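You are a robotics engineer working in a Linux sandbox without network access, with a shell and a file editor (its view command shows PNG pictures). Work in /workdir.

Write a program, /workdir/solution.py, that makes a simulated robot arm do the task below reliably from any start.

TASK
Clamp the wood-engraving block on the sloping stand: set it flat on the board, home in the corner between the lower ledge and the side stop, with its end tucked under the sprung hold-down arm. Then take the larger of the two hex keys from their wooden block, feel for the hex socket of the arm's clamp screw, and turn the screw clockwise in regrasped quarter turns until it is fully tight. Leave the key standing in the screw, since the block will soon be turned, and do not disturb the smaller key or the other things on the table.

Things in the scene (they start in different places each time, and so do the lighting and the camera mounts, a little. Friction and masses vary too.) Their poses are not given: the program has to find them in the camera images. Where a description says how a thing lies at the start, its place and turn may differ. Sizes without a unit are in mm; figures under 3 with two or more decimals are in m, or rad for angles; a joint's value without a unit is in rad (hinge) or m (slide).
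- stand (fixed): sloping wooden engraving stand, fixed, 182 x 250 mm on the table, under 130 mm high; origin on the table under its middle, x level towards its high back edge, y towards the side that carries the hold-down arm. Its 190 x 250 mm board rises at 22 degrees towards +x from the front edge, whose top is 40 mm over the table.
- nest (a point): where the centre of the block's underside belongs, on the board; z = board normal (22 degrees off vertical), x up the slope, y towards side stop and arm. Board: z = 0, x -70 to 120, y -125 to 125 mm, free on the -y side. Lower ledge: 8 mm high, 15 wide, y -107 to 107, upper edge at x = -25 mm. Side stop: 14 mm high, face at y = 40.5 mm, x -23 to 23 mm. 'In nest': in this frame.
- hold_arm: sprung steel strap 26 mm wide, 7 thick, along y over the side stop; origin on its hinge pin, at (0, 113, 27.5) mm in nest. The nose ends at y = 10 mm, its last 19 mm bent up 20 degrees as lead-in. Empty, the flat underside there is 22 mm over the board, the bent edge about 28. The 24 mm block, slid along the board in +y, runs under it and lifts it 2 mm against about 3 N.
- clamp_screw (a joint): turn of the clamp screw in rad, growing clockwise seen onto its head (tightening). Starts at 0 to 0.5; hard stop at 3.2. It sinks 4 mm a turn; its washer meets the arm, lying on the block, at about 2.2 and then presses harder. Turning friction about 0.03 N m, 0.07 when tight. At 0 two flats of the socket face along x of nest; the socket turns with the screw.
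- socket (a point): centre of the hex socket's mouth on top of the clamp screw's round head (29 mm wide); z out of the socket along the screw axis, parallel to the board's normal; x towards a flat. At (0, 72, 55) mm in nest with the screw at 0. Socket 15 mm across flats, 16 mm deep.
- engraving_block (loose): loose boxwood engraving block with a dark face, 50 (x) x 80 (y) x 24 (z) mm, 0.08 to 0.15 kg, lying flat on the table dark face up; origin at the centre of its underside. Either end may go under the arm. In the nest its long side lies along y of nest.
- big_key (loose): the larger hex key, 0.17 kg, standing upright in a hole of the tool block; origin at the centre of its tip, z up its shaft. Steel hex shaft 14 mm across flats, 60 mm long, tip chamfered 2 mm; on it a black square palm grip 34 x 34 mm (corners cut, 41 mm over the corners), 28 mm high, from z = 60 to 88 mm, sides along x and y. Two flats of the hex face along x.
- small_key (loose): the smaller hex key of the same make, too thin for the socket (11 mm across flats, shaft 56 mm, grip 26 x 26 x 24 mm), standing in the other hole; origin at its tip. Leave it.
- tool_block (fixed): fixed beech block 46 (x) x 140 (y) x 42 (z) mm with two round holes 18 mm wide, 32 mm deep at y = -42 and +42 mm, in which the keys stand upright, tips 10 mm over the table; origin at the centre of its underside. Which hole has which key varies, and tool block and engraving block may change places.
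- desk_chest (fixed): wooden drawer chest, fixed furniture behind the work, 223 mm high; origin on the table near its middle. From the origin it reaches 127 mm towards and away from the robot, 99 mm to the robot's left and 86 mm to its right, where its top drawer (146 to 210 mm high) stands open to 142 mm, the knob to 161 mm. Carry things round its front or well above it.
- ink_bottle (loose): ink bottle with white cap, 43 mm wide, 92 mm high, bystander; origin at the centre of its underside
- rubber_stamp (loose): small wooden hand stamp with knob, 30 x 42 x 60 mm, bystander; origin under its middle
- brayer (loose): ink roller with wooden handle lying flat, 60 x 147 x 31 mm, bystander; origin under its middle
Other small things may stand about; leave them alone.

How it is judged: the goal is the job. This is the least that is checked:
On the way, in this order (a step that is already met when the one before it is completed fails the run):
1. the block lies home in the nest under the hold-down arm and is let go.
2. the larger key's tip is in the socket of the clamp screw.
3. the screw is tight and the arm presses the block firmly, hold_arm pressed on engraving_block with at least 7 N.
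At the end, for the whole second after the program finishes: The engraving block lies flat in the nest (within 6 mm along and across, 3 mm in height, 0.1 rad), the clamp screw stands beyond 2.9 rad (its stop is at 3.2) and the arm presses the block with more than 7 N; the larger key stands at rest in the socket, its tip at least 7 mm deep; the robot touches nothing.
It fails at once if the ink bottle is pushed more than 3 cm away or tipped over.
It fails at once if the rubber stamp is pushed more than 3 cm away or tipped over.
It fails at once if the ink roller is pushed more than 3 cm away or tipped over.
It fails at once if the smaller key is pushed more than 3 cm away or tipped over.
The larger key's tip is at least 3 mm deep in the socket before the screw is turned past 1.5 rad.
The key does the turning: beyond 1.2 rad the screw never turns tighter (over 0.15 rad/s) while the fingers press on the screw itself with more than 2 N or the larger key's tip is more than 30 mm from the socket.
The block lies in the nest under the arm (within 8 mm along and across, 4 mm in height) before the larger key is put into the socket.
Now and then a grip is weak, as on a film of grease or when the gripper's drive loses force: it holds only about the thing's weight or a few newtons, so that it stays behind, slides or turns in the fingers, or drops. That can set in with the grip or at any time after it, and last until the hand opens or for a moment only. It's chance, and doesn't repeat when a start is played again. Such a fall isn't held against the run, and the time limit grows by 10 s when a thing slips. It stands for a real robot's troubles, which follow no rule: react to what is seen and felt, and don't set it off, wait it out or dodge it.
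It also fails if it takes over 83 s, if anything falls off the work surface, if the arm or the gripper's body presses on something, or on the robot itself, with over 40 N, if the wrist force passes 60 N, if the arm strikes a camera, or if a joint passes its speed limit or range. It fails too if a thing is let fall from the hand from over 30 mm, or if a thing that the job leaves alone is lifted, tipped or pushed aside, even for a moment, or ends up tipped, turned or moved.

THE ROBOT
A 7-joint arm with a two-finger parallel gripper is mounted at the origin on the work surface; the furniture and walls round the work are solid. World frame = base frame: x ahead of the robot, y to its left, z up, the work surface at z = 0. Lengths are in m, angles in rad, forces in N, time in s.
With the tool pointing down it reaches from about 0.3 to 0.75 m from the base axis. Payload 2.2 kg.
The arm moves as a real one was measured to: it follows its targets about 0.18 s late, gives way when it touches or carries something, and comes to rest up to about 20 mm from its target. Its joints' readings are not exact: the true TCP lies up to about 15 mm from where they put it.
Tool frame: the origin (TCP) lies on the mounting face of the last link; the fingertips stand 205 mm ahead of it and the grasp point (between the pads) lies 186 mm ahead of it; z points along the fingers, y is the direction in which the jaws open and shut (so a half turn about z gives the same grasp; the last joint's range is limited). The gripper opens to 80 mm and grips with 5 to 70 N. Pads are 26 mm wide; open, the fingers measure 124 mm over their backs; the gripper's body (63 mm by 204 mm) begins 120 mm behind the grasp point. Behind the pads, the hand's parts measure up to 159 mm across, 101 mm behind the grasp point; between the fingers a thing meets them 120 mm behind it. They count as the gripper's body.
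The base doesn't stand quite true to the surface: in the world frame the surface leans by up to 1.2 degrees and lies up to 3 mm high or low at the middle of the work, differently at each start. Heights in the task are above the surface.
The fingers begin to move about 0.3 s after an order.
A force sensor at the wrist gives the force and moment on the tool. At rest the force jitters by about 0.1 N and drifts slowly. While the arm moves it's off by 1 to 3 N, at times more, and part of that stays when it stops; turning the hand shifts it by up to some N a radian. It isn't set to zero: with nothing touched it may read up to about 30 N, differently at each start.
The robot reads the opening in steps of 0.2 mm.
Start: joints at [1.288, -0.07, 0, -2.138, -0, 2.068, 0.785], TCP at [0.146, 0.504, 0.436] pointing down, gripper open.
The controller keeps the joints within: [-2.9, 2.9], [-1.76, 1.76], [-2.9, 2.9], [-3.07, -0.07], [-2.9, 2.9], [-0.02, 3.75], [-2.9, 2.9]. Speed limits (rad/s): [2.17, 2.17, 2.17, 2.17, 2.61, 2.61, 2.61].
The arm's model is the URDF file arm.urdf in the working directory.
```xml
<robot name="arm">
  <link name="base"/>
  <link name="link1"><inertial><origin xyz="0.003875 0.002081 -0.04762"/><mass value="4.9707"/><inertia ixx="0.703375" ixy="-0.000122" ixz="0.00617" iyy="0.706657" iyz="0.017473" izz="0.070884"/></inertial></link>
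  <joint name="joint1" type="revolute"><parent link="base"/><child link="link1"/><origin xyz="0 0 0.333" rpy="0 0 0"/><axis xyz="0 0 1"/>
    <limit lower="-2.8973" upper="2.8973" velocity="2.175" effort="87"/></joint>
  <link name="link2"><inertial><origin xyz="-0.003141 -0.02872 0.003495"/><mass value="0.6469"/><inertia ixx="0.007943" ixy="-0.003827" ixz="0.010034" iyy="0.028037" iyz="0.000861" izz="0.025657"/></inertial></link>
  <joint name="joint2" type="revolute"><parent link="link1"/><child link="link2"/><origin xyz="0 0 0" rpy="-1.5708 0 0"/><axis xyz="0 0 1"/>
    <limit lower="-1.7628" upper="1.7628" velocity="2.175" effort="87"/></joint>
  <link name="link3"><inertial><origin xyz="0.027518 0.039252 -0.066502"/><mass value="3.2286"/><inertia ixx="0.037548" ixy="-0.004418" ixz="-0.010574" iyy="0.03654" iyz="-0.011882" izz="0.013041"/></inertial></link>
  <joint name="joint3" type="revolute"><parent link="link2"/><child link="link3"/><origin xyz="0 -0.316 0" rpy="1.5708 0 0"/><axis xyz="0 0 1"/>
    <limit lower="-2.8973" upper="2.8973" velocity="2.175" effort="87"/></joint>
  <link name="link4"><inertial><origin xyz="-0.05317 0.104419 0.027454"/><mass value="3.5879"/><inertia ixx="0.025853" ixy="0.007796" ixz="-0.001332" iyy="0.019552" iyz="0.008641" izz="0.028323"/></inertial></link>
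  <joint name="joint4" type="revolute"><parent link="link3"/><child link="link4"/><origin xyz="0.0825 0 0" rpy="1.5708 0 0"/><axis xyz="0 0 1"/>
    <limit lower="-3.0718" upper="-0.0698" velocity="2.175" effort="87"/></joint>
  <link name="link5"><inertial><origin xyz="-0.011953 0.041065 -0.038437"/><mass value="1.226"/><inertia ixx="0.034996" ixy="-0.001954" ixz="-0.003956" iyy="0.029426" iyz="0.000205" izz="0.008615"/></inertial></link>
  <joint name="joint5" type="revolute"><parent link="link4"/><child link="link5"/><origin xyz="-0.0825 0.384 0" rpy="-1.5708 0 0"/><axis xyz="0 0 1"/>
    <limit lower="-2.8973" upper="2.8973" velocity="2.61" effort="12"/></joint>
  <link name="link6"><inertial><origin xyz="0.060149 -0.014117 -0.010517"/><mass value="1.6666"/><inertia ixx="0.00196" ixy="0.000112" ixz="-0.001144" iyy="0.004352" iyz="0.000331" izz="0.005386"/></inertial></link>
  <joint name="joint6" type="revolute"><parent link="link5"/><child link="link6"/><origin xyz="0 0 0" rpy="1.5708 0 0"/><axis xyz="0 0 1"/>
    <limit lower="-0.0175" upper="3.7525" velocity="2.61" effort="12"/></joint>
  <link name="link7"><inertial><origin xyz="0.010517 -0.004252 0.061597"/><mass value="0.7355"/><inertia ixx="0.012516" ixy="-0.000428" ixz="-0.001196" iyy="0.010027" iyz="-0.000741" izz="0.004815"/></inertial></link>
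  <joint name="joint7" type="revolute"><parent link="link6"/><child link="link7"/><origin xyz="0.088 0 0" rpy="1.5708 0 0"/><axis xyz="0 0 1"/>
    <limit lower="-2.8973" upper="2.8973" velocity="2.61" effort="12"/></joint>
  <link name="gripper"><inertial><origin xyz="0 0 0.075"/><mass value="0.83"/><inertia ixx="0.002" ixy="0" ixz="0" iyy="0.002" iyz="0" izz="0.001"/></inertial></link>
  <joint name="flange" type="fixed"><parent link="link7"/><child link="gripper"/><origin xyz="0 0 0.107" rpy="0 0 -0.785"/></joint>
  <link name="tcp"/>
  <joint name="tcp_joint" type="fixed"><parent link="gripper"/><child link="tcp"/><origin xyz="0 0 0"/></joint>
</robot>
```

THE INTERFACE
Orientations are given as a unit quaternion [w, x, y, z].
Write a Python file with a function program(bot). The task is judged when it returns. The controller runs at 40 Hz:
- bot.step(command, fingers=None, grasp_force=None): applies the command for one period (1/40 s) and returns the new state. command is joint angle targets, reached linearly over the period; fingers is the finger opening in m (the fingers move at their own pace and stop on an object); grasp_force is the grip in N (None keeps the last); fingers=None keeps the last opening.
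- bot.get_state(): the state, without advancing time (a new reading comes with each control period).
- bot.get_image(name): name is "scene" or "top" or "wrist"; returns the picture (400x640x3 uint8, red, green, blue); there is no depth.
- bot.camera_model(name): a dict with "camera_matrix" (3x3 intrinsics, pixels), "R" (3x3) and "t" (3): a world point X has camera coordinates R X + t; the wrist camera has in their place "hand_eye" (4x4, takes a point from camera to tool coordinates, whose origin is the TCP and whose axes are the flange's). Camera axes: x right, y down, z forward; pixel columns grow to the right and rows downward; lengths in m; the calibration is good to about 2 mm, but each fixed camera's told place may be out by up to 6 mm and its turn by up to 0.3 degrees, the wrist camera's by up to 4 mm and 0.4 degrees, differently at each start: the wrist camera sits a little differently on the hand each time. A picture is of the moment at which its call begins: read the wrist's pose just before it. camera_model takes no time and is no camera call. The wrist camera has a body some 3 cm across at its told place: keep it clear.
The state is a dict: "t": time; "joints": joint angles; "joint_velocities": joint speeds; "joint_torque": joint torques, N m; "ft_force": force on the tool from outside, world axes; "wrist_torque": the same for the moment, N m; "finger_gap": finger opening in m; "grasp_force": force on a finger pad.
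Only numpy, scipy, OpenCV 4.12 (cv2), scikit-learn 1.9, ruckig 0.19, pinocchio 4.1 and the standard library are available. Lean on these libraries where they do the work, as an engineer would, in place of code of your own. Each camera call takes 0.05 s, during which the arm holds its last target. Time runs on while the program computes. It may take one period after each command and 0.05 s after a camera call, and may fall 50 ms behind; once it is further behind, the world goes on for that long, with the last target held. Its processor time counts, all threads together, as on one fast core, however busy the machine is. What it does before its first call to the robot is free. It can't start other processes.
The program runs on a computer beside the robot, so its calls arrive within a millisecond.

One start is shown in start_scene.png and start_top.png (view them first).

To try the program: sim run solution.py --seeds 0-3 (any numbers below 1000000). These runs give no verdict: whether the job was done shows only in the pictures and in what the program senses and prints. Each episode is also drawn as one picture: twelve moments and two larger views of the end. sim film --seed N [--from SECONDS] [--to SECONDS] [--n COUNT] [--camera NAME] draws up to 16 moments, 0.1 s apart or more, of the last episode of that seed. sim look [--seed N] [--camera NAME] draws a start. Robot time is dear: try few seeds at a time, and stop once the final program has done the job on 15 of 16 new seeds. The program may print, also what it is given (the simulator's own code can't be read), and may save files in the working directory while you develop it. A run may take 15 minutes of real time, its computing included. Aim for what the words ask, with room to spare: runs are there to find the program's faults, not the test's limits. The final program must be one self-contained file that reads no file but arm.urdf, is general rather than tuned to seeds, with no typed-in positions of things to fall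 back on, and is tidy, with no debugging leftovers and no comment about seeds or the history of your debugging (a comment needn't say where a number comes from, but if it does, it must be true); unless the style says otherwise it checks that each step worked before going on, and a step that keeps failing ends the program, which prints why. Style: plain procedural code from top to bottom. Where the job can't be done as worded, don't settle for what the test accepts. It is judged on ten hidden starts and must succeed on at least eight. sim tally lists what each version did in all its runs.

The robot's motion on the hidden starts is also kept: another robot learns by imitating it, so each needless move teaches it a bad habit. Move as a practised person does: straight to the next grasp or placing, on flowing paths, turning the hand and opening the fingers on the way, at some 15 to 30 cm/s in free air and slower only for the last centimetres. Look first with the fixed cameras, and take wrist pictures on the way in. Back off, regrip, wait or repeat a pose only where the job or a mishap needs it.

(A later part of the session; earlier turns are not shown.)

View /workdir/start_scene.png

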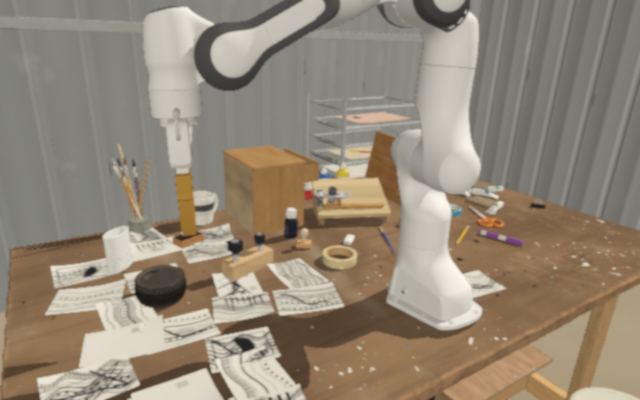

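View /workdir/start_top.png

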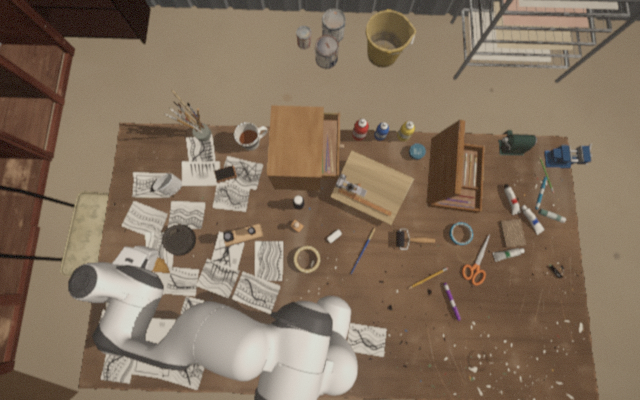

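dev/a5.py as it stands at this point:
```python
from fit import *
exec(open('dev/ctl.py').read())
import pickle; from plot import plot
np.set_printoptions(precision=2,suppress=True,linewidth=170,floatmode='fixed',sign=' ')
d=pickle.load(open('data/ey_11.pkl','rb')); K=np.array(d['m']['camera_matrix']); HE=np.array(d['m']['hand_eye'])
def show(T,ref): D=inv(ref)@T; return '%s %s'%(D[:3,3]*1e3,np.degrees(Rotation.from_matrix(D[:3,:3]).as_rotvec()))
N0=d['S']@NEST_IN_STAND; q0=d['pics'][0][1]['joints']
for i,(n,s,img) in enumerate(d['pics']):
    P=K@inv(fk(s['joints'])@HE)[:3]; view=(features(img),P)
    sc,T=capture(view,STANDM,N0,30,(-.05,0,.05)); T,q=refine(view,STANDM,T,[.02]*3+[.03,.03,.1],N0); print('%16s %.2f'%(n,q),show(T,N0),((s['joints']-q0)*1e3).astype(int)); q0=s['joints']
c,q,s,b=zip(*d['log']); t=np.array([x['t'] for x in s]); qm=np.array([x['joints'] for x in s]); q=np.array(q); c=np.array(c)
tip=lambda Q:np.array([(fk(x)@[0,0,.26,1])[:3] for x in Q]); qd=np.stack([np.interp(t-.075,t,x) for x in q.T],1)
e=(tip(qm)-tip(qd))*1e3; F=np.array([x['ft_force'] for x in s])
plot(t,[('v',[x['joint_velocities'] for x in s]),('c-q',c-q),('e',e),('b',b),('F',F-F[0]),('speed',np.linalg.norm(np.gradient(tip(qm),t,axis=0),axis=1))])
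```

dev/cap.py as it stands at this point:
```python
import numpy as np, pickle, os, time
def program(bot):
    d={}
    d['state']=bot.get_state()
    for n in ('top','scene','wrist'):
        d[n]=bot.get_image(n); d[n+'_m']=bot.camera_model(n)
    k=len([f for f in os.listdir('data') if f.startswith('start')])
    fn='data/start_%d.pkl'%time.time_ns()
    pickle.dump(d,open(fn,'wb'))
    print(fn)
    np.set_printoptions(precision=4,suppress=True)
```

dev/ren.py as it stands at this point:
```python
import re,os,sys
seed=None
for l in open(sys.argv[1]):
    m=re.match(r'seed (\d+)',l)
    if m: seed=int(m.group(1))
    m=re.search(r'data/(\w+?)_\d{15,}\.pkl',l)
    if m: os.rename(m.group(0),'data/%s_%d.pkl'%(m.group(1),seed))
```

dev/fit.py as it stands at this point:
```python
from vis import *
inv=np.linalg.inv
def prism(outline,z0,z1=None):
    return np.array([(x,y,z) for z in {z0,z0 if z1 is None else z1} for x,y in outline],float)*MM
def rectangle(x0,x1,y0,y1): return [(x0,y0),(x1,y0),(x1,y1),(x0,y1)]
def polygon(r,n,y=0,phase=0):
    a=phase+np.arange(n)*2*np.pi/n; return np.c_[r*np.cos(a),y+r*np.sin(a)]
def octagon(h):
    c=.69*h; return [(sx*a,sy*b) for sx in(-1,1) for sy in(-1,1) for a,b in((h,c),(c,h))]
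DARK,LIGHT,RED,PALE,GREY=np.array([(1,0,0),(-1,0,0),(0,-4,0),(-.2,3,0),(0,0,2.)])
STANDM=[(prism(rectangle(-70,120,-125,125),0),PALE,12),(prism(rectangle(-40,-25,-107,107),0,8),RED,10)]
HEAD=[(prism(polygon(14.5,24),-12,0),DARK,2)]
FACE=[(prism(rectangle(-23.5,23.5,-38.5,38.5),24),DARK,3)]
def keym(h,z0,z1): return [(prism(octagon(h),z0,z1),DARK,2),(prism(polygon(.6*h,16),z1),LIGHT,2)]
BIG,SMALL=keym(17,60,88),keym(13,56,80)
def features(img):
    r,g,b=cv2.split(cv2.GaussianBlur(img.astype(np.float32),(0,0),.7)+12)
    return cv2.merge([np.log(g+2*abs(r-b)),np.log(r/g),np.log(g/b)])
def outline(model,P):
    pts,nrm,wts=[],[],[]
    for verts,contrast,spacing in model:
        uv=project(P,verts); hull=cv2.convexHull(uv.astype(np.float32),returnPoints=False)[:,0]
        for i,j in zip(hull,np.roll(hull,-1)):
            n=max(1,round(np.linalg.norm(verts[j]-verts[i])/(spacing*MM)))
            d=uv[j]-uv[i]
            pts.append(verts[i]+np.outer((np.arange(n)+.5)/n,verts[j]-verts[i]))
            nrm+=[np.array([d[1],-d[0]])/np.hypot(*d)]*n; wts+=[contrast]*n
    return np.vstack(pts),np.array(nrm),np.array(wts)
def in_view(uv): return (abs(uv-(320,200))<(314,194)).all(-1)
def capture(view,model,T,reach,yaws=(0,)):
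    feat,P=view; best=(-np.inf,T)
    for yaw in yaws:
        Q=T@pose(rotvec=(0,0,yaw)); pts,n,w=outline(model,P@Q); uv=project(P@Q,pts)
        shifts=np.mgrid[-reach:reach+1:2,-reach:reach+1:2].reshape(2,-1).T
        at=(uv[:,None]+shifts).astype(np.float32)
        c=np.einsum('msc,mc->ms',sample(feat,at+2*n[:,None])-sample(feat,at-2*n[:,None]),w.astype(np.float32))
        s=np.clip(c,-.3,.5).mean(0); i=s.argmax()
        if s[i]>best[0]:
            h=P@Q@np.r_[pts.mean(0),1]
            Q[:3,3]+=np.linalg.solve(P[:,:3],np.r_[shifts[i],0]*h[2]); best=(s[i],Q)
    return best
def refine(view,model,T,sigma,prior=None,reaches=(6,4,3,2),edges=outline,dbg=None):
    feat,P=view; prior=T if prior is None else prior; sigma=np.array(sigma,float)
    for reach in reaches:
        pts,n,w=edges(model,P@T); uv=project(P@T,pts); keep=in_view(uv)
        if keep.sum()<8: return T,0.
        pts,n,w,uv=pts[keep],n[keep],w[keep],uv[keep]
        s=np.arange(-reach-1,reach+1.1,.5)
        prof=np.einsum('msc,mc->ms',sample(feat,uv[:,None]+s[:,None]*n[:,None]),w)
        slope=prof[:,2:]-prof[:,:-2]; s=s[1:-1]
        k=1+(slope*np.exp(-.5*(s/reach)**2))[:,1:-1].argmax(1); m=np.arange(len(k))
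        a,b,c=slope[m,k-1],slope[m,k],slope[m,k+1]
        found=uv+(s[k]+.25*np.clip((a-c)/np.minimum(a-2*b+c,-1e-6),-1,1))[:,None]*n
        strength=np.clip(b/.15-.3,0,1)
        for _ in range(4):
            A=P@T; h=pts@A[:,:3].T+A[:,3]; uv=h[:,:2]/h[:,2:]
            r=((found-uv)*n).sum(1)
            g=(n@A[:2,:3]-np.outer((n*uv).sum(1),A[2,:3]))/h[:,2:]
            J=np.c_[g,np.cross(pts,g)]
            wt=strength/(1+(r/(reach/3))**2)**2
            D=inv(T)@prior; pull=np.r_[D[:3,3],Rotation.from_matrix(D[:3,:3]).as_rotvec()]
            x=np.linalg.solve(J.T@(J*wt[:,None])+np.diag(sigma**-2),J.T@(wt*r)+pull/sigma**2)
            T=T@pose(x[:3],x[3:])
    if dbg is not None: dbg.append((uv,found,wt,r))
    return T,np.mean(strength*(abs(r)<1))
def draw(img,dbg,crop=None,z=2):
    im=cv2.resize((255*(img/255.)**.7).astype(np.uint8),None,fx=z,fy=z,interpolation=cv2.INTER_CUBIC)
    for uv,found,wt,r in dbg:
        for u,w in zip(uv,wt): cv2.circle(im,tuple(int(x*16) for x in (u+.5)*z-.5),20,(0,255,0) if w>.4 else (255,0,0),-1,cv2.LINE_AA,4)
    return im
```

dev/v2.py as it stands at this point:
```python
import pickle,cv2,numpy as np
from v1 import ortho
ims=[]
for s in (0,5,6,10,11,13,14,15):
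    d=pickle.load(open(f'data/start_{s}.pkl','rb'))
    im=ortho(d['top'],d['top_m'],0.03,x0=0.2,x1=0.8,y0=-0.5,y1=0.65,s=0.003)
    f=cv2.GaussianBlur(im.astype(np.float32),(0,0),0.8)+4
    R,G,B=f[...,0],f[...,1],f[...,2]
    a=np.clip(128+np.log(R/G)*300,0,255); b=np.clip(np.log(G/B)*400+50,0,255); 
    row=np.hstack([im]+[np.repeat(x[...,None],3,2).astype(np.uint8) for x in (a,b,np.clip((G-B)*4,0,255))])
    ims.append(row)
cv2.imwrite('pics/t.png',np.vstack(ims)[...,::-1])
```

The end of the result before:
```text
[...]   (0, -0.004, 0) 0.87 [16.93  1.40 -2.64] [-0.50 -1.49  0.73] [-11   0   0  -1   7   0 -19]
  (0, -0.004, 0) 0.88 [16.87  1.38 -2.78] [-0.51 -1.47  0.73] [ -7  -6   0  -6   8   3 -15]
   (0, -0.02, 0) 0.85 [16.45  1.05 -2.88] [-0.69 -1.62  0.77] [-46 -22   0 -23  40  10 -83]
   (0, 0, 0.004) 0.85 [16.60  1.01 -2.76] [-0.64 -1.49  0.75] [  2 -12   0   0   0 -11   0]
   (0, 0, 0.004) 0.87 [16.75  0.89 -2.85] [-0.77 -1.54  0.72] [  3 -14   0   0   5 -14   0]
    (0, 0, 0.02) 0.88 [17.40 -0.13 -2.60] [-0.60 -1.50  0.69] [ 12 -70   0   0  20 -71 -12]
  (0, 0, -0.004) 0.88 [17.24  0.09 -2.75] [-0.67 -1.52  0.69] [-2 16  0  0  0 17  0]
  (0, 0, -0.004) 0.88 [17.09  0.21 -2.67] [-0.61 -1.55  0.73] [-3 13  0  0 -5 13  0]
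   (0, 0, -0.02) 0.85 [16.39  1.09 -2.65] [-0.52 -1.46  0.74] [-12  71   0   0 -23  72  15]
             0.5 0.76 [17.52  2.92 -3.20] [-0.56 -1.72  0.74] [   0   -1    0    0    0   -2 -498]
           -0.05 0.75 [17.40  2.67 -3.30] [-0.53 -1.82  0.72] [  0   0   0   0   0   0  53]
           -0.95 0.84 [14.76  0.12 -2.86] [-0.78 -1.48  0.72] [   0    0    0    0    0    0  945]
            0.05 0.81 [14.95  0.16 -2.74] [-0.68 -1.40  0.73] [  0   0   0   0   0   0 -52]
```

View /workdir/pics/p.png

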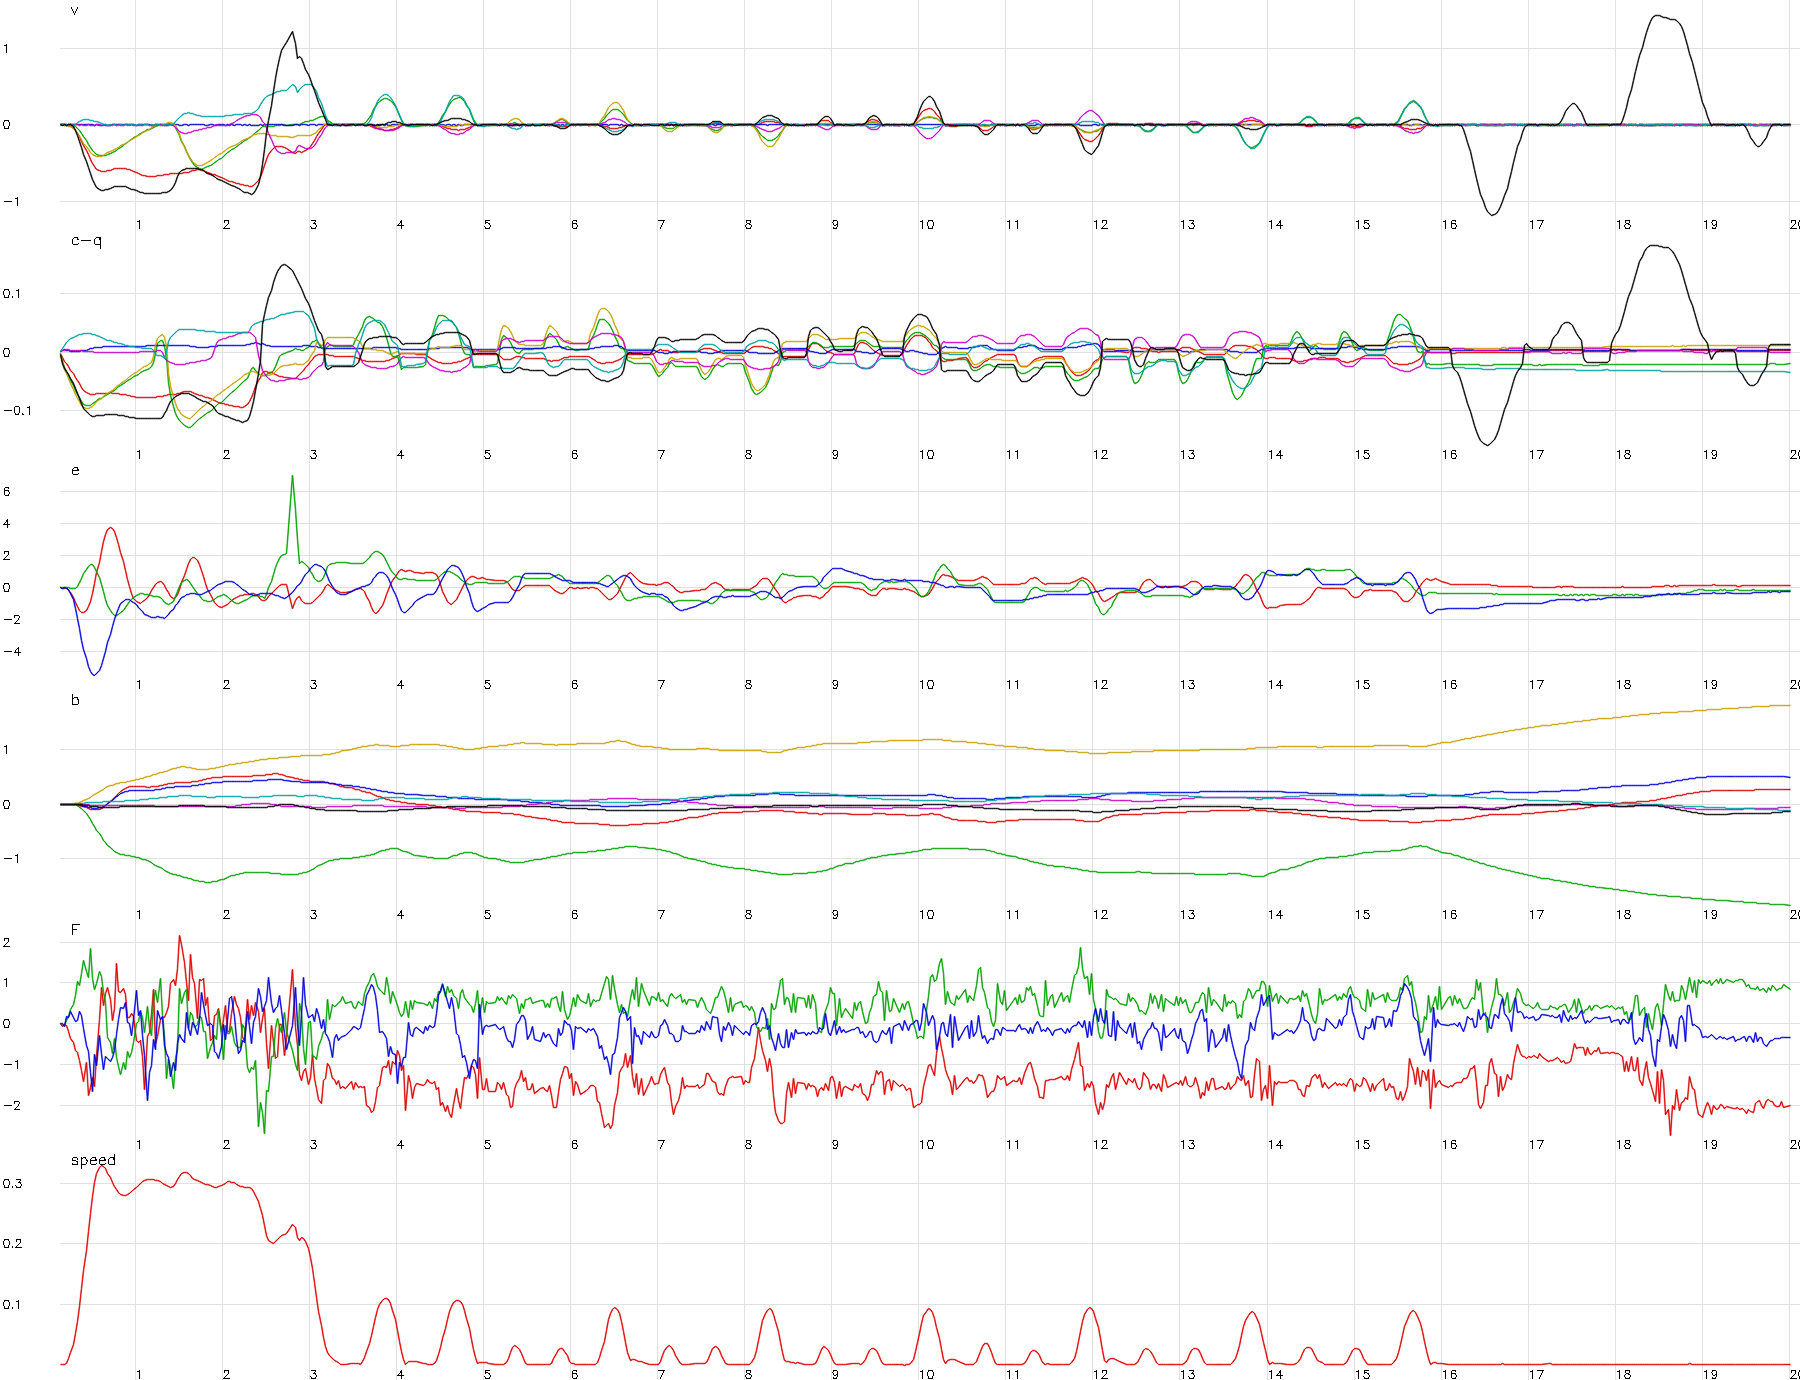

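```bash
cd /workdir; cat > dev/a6.py <<'E'
from fit import *
import pickle
np.set_printoptions(precision=2,suppress=True,linewidth=170,floatmode='fixed',sign=' ')
res=[]
for s in range(16):
    d=pickle.load(open(f'data/start_{s}.pkl','rb')); K=np.array(d['wrist_m']['camera_matrix']); HE=np.array(d['wrist_m']['hand_eye'])
    f=cv2.GaussianBlur(d['wrist'].astype(np.float32),(0,0),.7); ch=f[...,2]
    def line(a,b,n):
        p=np.linspace(a,b,30); n=np.array(n,float); ss=np.arange(-9,9.1,.1)
        pr=sample(np.log(ch+30),p[:,None]+ss[:,None]*n); k=(pr[:,10:]-pr[:,:-10]).argmax(1)
        q=p+ss[5:-5][k][:,None]*n; v=cv2.fitLine(q.astype(np.float32),cv2.DIST_WELSCH,.5,.01,.01).ravel()
        return np.cross([v[2],v[3],1],[v[2]+v[0],v[3]+v[1],1])
    X=lambda a,b:(lambda h:h[:2]/h[2])(np.cross(a,b))
    Lo,Lt,Lr=line((225,251),(262,229),(0,-1)),line((270,231),(270,256),(1,0)),line((267,272),(250,340),(1,0))
    Ro,Rt,Rr=line((410,229),(447,248),(0,-1)),line((401,231),(400,256),(-1,0)),line((406,272),(441,340),(-1,0))
    V=lambda x:np.array([1,0,-x]);Hh=lambda y:np.array([0,1,-y])
    pts=[X(Lo,Lt),X(Lt,Lr),X(Lr,Hh(340)),X(Lo,V(225)),X(Ro,Rt),X(Rt,Rr),X(Rr,Hh(340)),X(Ro,V(447))]
    res.append(pts); print(s,np.ravel(pts))
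m=np.mean(res,0); print(m,np.std(res,0))
for i,u in enumerate(m):
    dr=HE[:3,:3]@inv(K)@np.r_[u,1]; o=HE[:3,3]
    if i%4<3: lam=((-.0402 if i<4 else .0402)-o[1])/dr[1]
    else: lam=(.011-o[0])/dr[0]
    print(i,(o+lam*dr)*1e3,(o+(.205-o[2])/dr[2]*dr)*1e3)
E
python3 dev/a6.py
```

```text
0 [ 272.50  222.91  272.50  267.20  252.29  340.00  225.00  250.17  404.25  225.20  400.74  264.05  440.72  340.00  447.00  242.19]
1 [ 266.50  222.91  266.50  267.55  242.20  340.00  225.00  244.50  397.52  223.57  394.84  263.90  432.22  340.00  447.00  241.70]
2 [ 272.50  223.09  272.50  265.98  250.36  340.00  225.00  249.47  403.09  226.57  399.72  263.88  437.01  340.00  447.00  241.26]
3 [ 270.50  220.30  270.50  264.43  247.65  340.00  225.00  244.57  402.68  220.83  400.06  262.02  440.81  340.00  447.00  240.94]
4 [ 269.16  218.16  272.68  258.84  247.08  340.00  225.00  242.09  400.62  215.99  398.30  257.08  441.37  340.00  447.00  239.42]
5 [ 271.63  211.23  273.47  254.72  247.03  340.00  225.00  249.87  403.92  214.50  400.48  255.78  445.75  340.00  447.00  256.96]
6 [ 270.99  222.29  272.99  262.40  250.40  340.00  225.00  247.25  405.28  222.78  402.15  262.62  442.96  340.00  447.00  240.85]
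7 [ 269.50  220.99  269.50  262.59  244.99  340.00  225.00  244.11  401.13  222.10  398.02  261.66  437.87  340.00  447.00  241.58]
8 [ 268.45  221.81  268.54  265.73  244.38  340.00  225.00  244.49  400.10  224.15  397.96  262.95  434.72  340.00  447.00  241.33]
9 [ 272.71  219.23  274.80  261.57  250.99  340.00  225.00  246.06  405.79  221.05  401.91  261.09  443.50  340.00  447.00  239.34]
10 [ 267.50  222.68  267.50  264.03  243.57  340.00  225.00  244.49  397.08  224.15  393.85  262.45  432.25  340.00  447.00  243.01]
11 [ 272.18  224.68  274.23  265.12  252.07  340.00  225.00  250.13  403.84  227.00  400.80  264.22  438.46  340.00  447.00  241.19]
12 [ 269.50  218.58  269.50  262.62  245.66  340.00  225.00  242.38  402.31  219.99  399.87  261.30  440.80  340.00  447.00  240.15]
13 [ 274.48  219.53  274.51  263.43  252.10  340.00  225.00  246.88  406.67  221.99  403.36  262.12  444.45  340.00  447.00  239.53]
14 [ 271.00  222.32  273.00  263.36  251.16  340.00  225.00  248.46  403.06  223.04  400.86  263.17  439.67  340.00  447.00  241.19]
15 [ 264.50  219.70  264.50  259.01  240.79  340.00  225.00  242.33  397.08  222.48  394.01  262.31  432.26  340.00  447.00  241.97]
[[ 270.23  220.65]
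 [ 271.08  263.04]
 [ 247.67  340.00]
 [ 225.00  246.08]
 [ 402.15  222.21]
 [ 399.18  261.91]
 [ 439.05  340.00]
 [ 447.00  242.04]] [[ 2.51  3.03]
 [ 3.00  3.23]
 [ 3.67  0.00]
 [ 0.00  2.78]
 [ 2.92  3.24]
 [ 2.77  2.28]
 [ 4.24  0.00]
 [ 0.00  3.98]]
0 [ 12.28 -40.20 208.52] [ 13.58 -39.62 205.00]
1 [-14.81 -40.20 204.36] [-15.14 -40.31 205.00]
2 [-15.37 -40.20 135.51] [-73.60 -58.86 205.00]
3 [ 11.00 -58.68 173.76] [ -3.37 -68.73 205.00]
4 [  14.11   40.20  200.78] [  12.53   41.34  205.00]
5 [-12.24  40.20 200.86] [-14.38  41.32 205.00]
6 [-11.69  40.20 131.08] [-73.66  72.69 205.00]
7 [  11.00   59.12  178.79] [ -0.68  70.30 205.00]
```

```bash
cd /workdir; python3 - <<'E'
s=open('dev/fit.py').read()
s=s.replace("    return cv2.merge([np.log(g+2*abs(r-b)),np.log(r/g),np.log(g/b)])","    warm=g+2*abs(r-b)\n    return cv2.merge([warm/cv2.blur(warm,(21,21)),np.log(r/g),np.log(g/b)])")
s+='''
def fingers(gap,w=13.3,t=17):
    return [(np.array([(x,side*(gap/MM/2+y),z) for x in(-w,w) for y,z in((0,205),(0,150),(t,170))])*MM,np.array([0,0,-1.]),3) for side in(-1,1)]
def calibrate(img,K,HE,gap,dbg=None,**k):
    view=(features(img),K@inv(HE)[:3]); M=fingers(gap,**k)
    sc,T=capture(view,M,np.eye(4),10); T,q=refine(view,M,T,[.004]*3+[.003]*3,np.eye(4),dbg=dbg)
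    return T,q
'''
open('dev/fit.py','w').write(s)
E
cat > dev/a7.py <<'E'
from fit import *
import pickle
np.set_printoptions(precision=2,suppress=True,linewidth=170,floatmode='fixed',sign=' ')
for w,t in((13,16),(13,17),(13,18),(13,19),(13.5,17),(13.5,18),(14,17),(13.3,17)):
  R=[];ims=[]
  for s in range(16):
    d=pickle.load(open(f'data/start_{s}.pkl','rb')); K=np.array(d['wrist_m']['camera_matrix']); HE=np.array(d['wrist_m']['hand_eye']); dbg=[]
    T,q=calibrate(d['wrist'],K,HE,d['state']['finger_gap'],dbg,w=w,t=t); R.append(np.r_[(apply(T,(0,0,.2))-(0,0,.2))*1e3,q,np.sqrt(np.average(dbg[0][3]**2,weights=dbg[0][2]))]); ims.append(draw(d['wrist'],dbg)[400:700,420:920])
  print(w,t,np.mean(R,0),np.std(R,0))
print(np.array(R))
cv2.imwrite('pics/t.png',np.vstack([np.hstack(ims[i:i+4]) for i in range(0,8,4)])[...,::-1])
E
python3 dev/a7.py
sed -i "s/^N0=d\['S'\]/HE=inv(calibrate(pickle.load(open('data\/start_11.pkl','rb'))['wrist'],K,HE,.0804)[0])@HE\nN0=d['S']/" dev/a5.py; python3 dev/a5.py | sed -n '2,4p;22,26p'
```

View /workdir/pics/t.png

```text
13 16 [ 0.68  0.63 -1.15  0.50  0.37] [ 1.56  1.64  1.40  0.16  0.02]
13 17 [ 0.60  0.63 -1.67  0.55  0.34] [ 1.53  1.64  1.48  0.17  0.02]
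13 18 [ 0.42  0.62 -2.00  0.57  0.30] [ 1.56  1.66  1.60  0.17  0.02]
13 19 [ 0.30  0.60 -2.47  0.57  0.30] [ 1.56  1.67  1.74  0.17  0.02]
13.5 17 [ 0.61  0.59 -2.76  0.54  0.31] [ 1.57  1.66  1.75  0.16  0.02]
13.5 18 [ 0.38  0.55 -3.14  0.56  0.32] [ 1.56  1.67  1.81  0.16  0.03]
14 17 [ 0.46  0.46 -3.81  0.49  0.36] [ 1.51  1.66  1.73  0.15  0.03]
13.3 17 [ 0.61  0.62 -2.35  0.55  0.31] [ 1.55  1.66  1.52  0.17  0.02]
[[-1.02  1.93 -2.46  0.67  0.29]
 [-0.65 -1.90 -1.67  0.45  0.29]
 [-1.45  1.30 -2.01  0.64  0.32]
 [ 1.37  0.81 -3.53  0.67  0.31]
 [ 1.83  0.86  1.55  0.42  0.33]
 [ 4.20  1.55 -1.84  0.66  0.30]
 [ 0.96  1.93 -4.26  0.67  0.32]
 [ 1.10 -0.24 -3.55  0.68  0.28]
 [ 0.44 -0.68 -3.51  0.64  0.29]
 [ 1.19  2.37 -2.00  0.21  0.32]
 [-1.15 -1.89 -0.08  0.71  0.32]
 [-1.72  2.06 -1.50  0.68  0.29]
 [ 2.47  0.30 -4.59  0.67  0.34]
 [ 1.27  2.89 -3.06  0.49  0.29]
 [-0.48  1.59 -1.73  0.26  0.32]
 [ 1.43 -2.98 -3.39  0.27  0.36]]
       (0, 0, 0) 0.89 [16.27  0.38 -4.39] [-0.81 -1.51  0.70] [-117   24    0  -52 -121  203  313]
   (0, 0, -0.03) 0.88 [15.28  1.53 -4.64] [-0.72 -1.56  0.76] [-17  97   0  -5 -18 101   6]
   (0, 0, -0.03) 0.84 [14.27  2.78 -4.72] [-0.62 -1.52  0.86] [-17  96   0  -3 -31 100  23]
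   (0, 0, -0.02) 0.84 [14.24  2.83 -4.44] [-0.57 -1.44  0.81] [-12  71   0   0 -23  72  15]
             0.5 0.74 [14.86  3.40 -5.03] [-0.63 -1.71  0.79] [   0   -1    0    0    0   -2 -498]
           -0.05 0.75 [14.77  3.31 -5.19] [-0.64 -1.84  0.78] [  0   0   0   0   0   0  53]
           -0.95 0.84 [13.66  2.70 -4.62] [-0.78 -1.52  0.79] [   0    0    0    0    0    0  945]
            0.05 0.80 [13.73  2.66 -4.52] [-0.70 -1.42  0.80] [  0   0   0   0   0   0 -52]
```

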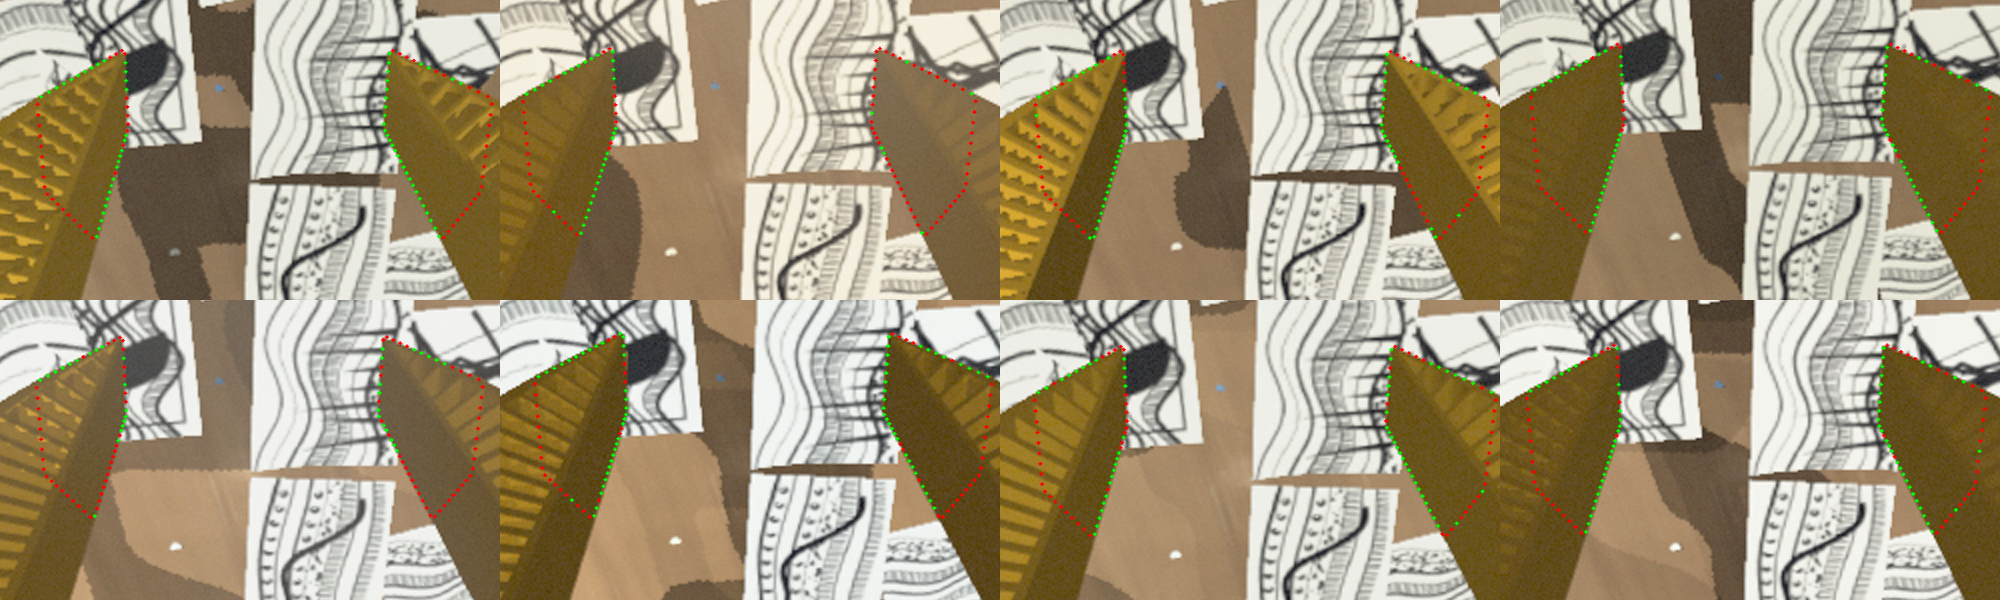

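```bash
cd /workdir; sim run dev/cap.py --seeds 16-39 > /tmp/o.txt; python3 dev/ren.py /tmp/o.txt; cat > dev/a8.py <<'E'
from fit import *
import pickle
np.set_printoptions(precision=0,suppress=True,linewidth=170,floatmode='fixed',sign=' ')
CHEST=[grid([-115,-40,40,115],[-74,0,87],223)]+[grid([-142],[-60,0,70],223),grid([142],[-60,0,70],223),grid([-90,0,90],[114],223),grid([-90,0,90],[-105],210)]
def chest_score(top,*around): return top.mean(0)-top.std(0)-np.mean([x.mean(0) for x in around],0)
ims=[]
for s in range(40):
    d=pickle.load(open(f'data/start_{s}.pkl','rb')); P,r=survey(d['top'],d['top_m']); warm,wood=channels(d['top']); view=(features(d['top']),P); dbg=[]
    sc,C=find(wood,P,CHEST,chest_score,.01,[0],1)
    C,qc=refine(view,[(prism(rectangle(-127,127,-86,99),223),np.array([-1,0,-1.]),12)],C,[.02,.02,.001,.001,.001,.1],dbg=dbg)
    Nn,qn=refine(view,STANDM,r[2][1]@NEST_IN_STAND,[.02,.02,.001,.001,.001,.1],dbg=dbg)
    g=apply(Nn,(0,.072,.113)); print(s,'%.2f %.1f %.1f %.1f'%(r[0][0],r[1][0],r[2][0],sc),'%.2f %.2f'%(qc,qn),C[:2,3]*1e3,'%.2f'%np.arctan2(C[1,0],C[0,0]),'grip',g*1e3,'to corner',(apply(C,(-.127,-.142,0))-g)[:2]*1e3,'%.2f'%np.arctan2(Nn[1,0],Nn[0,0]),'B',r[0][1][:2,3]*1e3,'%.2f'%np.arctan2(r[0][1][1,0],r[0][1][0,0]),'H',r[1][1][:2,3]*1e3)
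    if s in(1,13,4,12): ims.append(draw(d['top'],dbg,z=4)[340:940,960:1760])
cv2.imwrite('pics/t.png',np.vstack([np.hstack(ims[i:i+2]) for i in range(0,4,2)])[...,::-1])
E
python3 dev/a8.py
```

View /workdir/pics/t.png

```text
0 0.77 37.4 45.9 31.6 0.62 0.71 [ 638.   98.] -0.01 grip [ 500. -101.  172.] to corner [ 10.  58.] -0.57 B [ 555.  410.] 0.00 H [ 331.  324.]
1 0.93 47.1 42.1 29.5 0.44 0.72 [ 631.  106.] -0.01 grip [519. -71. 171.] to corner [-16.  37.] -0.14 B [ 579.  388.] 0.53 H [ 394.  297.]
2 0.65 34.0 51.1 35.2 0.75 0.71 [ 637.  100.] -0.01 grip [ 469. -100.  172.] to corner [ 40.  59.] -0.52 B [ 564.  414.] 0.23 H [ 316.  315.]
3 0.76 46.1 45.9 31.9 0.69 0.71 [ 629.   96.] 0.00 grip [ 465. -148.  172.] to corner [  37.  102.] -0.31 B [ 569.  385.] 0.70 H [ 356.  260.]
4 0.62 45.6 49.9 32.0 0.40 0.90 [ 630.  100.] -0.00 grip [499. -74. 172.] to corner [  3.  32.] -0.53 B [ 516.  390.] 0.70 H [ 332.  323.]
5 0.76 41.6 47.1 30.4 0.57 0.88 [ 630.   97.] -0.01 grip [509. -79. 172.] to corner [-8. 35.] -0.44 B [ 380.  279.] 0.43 H [ 498.  394.]
6 0.53 47.0 37.1 23.7 0.54 0.62 [ 636.  100.] -0.00 grip [ 497. -101.  171.] to corner [ 12.  59.] -0.39 B [ 360.  303.] 0.87 H [ 544.  423.]
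7 0.72 45.5 40.1 28.7 0.64 0.78 [ 633.   99.] -0.00 grip [490. -96. 171.] to corner [ 16.  53.] -0.47 B [ 515.  446.] 0.47 H [ 338.  274.]
8 0.65 64.1 44.6 32.8 0.52 0.87 [ 633.   95.] 0.02 grip [ 482. -109.  172.] to corner [ 27.  60.] -0.21 B [ 386.  326.] 0.27 H [ 555.  368.]
9 0.57 49.0 48.2 30.0 0.53 0.81 [ 642.  103.] -0.01 grip [484. -97. 171.] to corner [ 30.  59.] -0.22 B [ 349.  285.] 0.33 H [ 517.  452.]
10 0.64 44.1 49.0 28.1 0.55 0.71 [ 636.  100.] -0.00 grip [ 539. -138.  170.] to corner [-30.  96.] -0.50 B [ 594.  389.] 0.40 H [ 355.  290.]
11 0.81 38.9 46.4 30.5 0.67 0.79 [ 622.  101.] -0.01 grip [485. -94. 171.] to corner [  9.  54.] -0.54 B [ 380.  321.] 0.77 H [ 501.  428.]
12 0.61 41.5 43.5 31.0 0.62 0.76 [ 630.  106.] -0.00 grip [511. -72. 172.] to corner [-9. 35.] -0.49 B [ 523.  323.] 0.67 H [ 386.  306.]
13 0.54 43.9 31.3 29.5 0.67 0.56 [ 639.  102.] -0.00 grip [514. -68. 172.] to corner [-3. 29.] -0.45 B [ 554.  399.] 0.90 H [ 360.  323.]
14 1.00 44.9 47.6 28.2 0.61 0.73 [ 629.  111.] 0.00 grip [ 481. -103.  171.] to corner [ 21.  71.] -0.17 B [ 399.  242.] 3.07 H [ 511.  423.]
15 0.61 39.8 38.2 27.2 0.54 0.72 [ 631.  102.] -0.01 grip [497. -86. 171.] to corner [  6.  47.] -0.54 B [ 368.  278.] 1.10 H [ 502.  372.]
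16 0.66 43.0 42.0 31.9 0.59 0.74 [ 630.   99.] 0.00 grip [466. -84. 172.] to corner [ 37.  40.] -0.40 B [ 569.  326.] 0.63 H [ 294.  329.]
17 0.48 36.0 33.9 26.1 0.53 0.72 [ 626.  101.] -0.01 grip [ 476. -141.  171.] to corner [  22.  101.] -0.40 B [ 395.  262.] 0.57 H [ 472.  380.]
18 0.79 40.7 44.6 28.9 0.64 0.60 [ 630.  105.] -0.00 grip [501. -84. 172.] to corner [  2.  47.] -0.53 B [ 362.  288.] 1.00 H [ 546.  405.]
19 0.61 32.5 47.0 27.8 0.61 0.85 [ 633.  107.] 0.00 grip [528. -88. 171.] to corner [-22.  53.] -0.54 B [ 326.  329.] 0.67 H [ 537.  398.]
20 0.72 40.8 50.7 23.7 0.49 0.66 [ 629.   99.] -0.00 grip [ 520. -115.  172.] to corner [-18.  72.] -0.32 B [ 350.  268.] 0.33 H [ 555.  363.]
21 0.61 41.7 46.1 29.1 0.58 0.73 [ 642.  109.] -0.00 grip [543. -96. 171.] to corner [-29.  63.] -0.52 B [ 372.  225.] 0.57 H [ 549.  426.]
22 0.70 55.0 51.1 32.8 0.55 0.81 [ 632.  100.] -0.01 grip [ 514. -162.  172.] to corner [-11. 121.] -0.29 B [ 376.  211.] 0.20 H [ 559.  399.]
23 0.98 27.1 51.4 25.4 0.67 0.72 [ 633.   99.] -0.00 grip [501. -95. 172.] to corner [  4.  52.] -0.53 B [ 554.  414.] 0.33 H [ 344.  294.]
24 0.45 48.1 43.8 29.4 0.64 0.94 [ 625.  108.] -0.01 grip [465. -94. 172.] to corner [ 32.  61.] -0.33 B [ 589.  351.] 0.30 H [ 343.  324.]
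25 0.54 30.8 35.6 29.1 0.45 0.69 [ 630.  101.] 0.01 grip [ 500. -162.  171.] to corner [   3.  120.] -0.39 B [ 570.  298.] 0.87 H [ 356.  262.]
26 0.70 43.3 37.9 30.1 0.58 0.56 [ 626.  104.] 0.00 grip [ 450. -114.  172.] to corner [ 50.  76.] -0.24 B [ 369.  236.] 0.23 H [ 508.  416.]
27 0.76 41.4 44.4 29.6 0.64 0.72 [ 634.   98.] 0.00 grip [ 528. -124.  171.] to corner [-21.  80.] -0.42 B [ 584.  333.] 0.43 H [ 356.  300.]
28 0.69 47.4 48.9 33.2 0.70 0.71 [ 630.  109.] 0.00 grip [505. -69. 172.] to corner [-1. 36.] -0.55 B [ 546.  330.] 1.07 H [ 322.  309.]
29 0.90 40.3 49.3 29.6 0.56 0.73 [ 628.  107.] 0.01 grip [465. -74. 172.] to corner [ 37.  38.] -0.44 B [ 544.  316.] 0.90 H [ 316.  311.]
30 0.81 36.5 44.1 29.1 0.62 0.72 [ 622.   99.] 0.01 grip [451. -86. 172.] to corner [ 44.  43.] -0.29 B [ 325.  308.] 1.00 H [ 513.  449.]
31 0.47 45.6 45.4 32.2 0.58 0.64 [ 636.  102.] -0.00 grip [ 545. -158.  172.] to corner [-36. 118.] -0.35 B [ 580.  319.] 1.00 H [ 400.  268.]
32 0.83 47.4 41.1 26.1 0.59 0.82 [ 632.  112.] -0.00 grip [462. -62. 171.] to corner [ 43.  32.] -0.42 B [ 426.  308.] 0.80 H [ 514.  468.]
33 0.79 39.4 50.8 29.2 0.66 0.68 [ 635.  102.] -0.00 grip [513. -81. 171.] to corner [-5. 41.] -0.45 B [ 578.  399.] 0.03 H [ 352.  314.]
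34 0.52 48.5 37.9 27.2 0.50 0.73 [ 629.   95.] -0.00 grip [ 468. -137.  171.] to corner [ 33.  91.] -0.27 B [ 314.  289.] 1.07 H [ 532.  364.]
35 0.47 37.1 35.9 27.1 0.52 0.64 [ 632.  100.] 0.00 grip [ 455. -134.  172.] to corner [ 51.  92.] -0.14 B [ 335.  255.] 0.43 H [ 494.  358.]
36 0.41 40.7 37.9 29.0 0.51 0.67 [ 631.  100.] -0.01 grip [ 469. -132.  171.] to corner [ 34.  91.] -0.38 B [ 542.  336.] 0.33 H [ 330.  266.]
37 0.62 48.5 43.4 28.7 0.60 0.76 [ 637.  106.] 0.00 grip [509. -86. 172.] to corner [  1.  50.] -0.25 B [ 486.  415.] 0.90 H [ 349.  299.]
38 0.62 53.0 44.0 28.4 0.67 0.79 [ 634.  109.] -0.00 grip [ 516. -102.  172.] to corner [-9. 69.] -0.28 B [ 432.  275.] 0.13 H [ 576.  398.]
39 0.76 46.5 41.8 32.5 0.63 0.84 [ 632.   98.] -0.00 grip [504. -72. 172.] to corner [  0.  28.] -0.42 B [ 364.  321.] 0.93 H [ 534.  449.]
```

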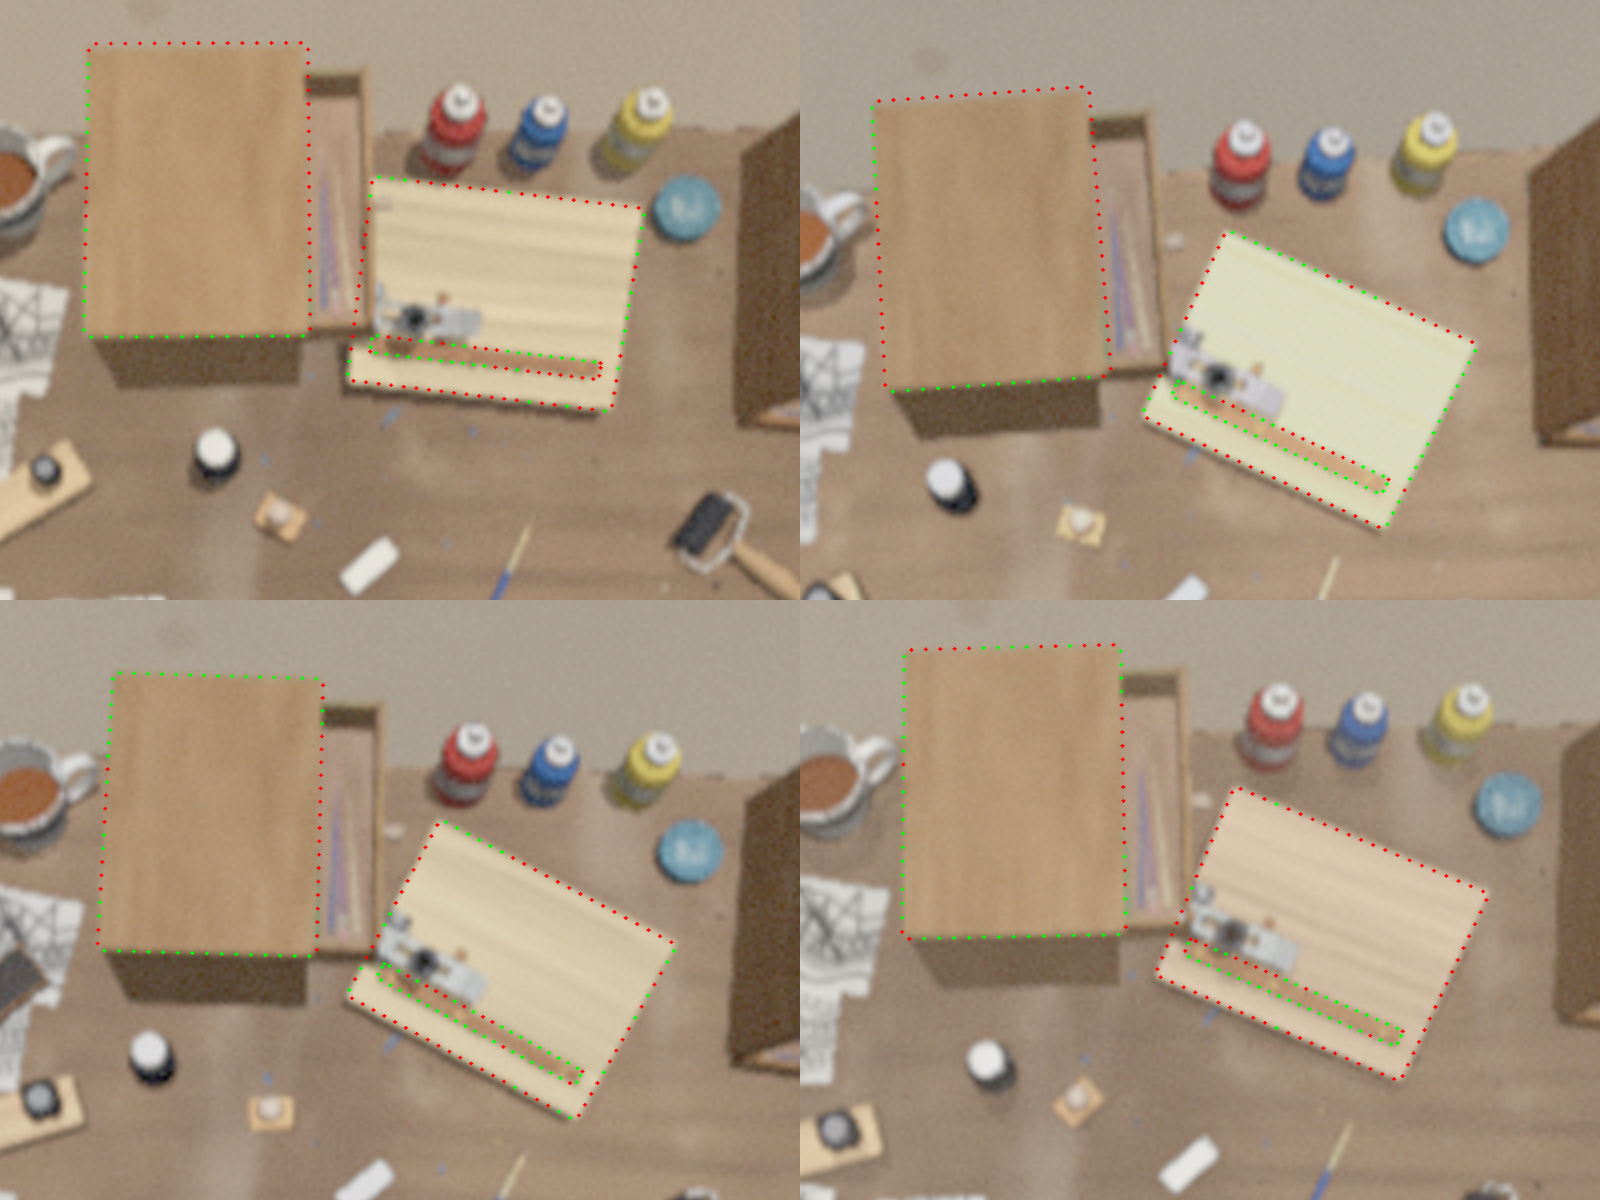

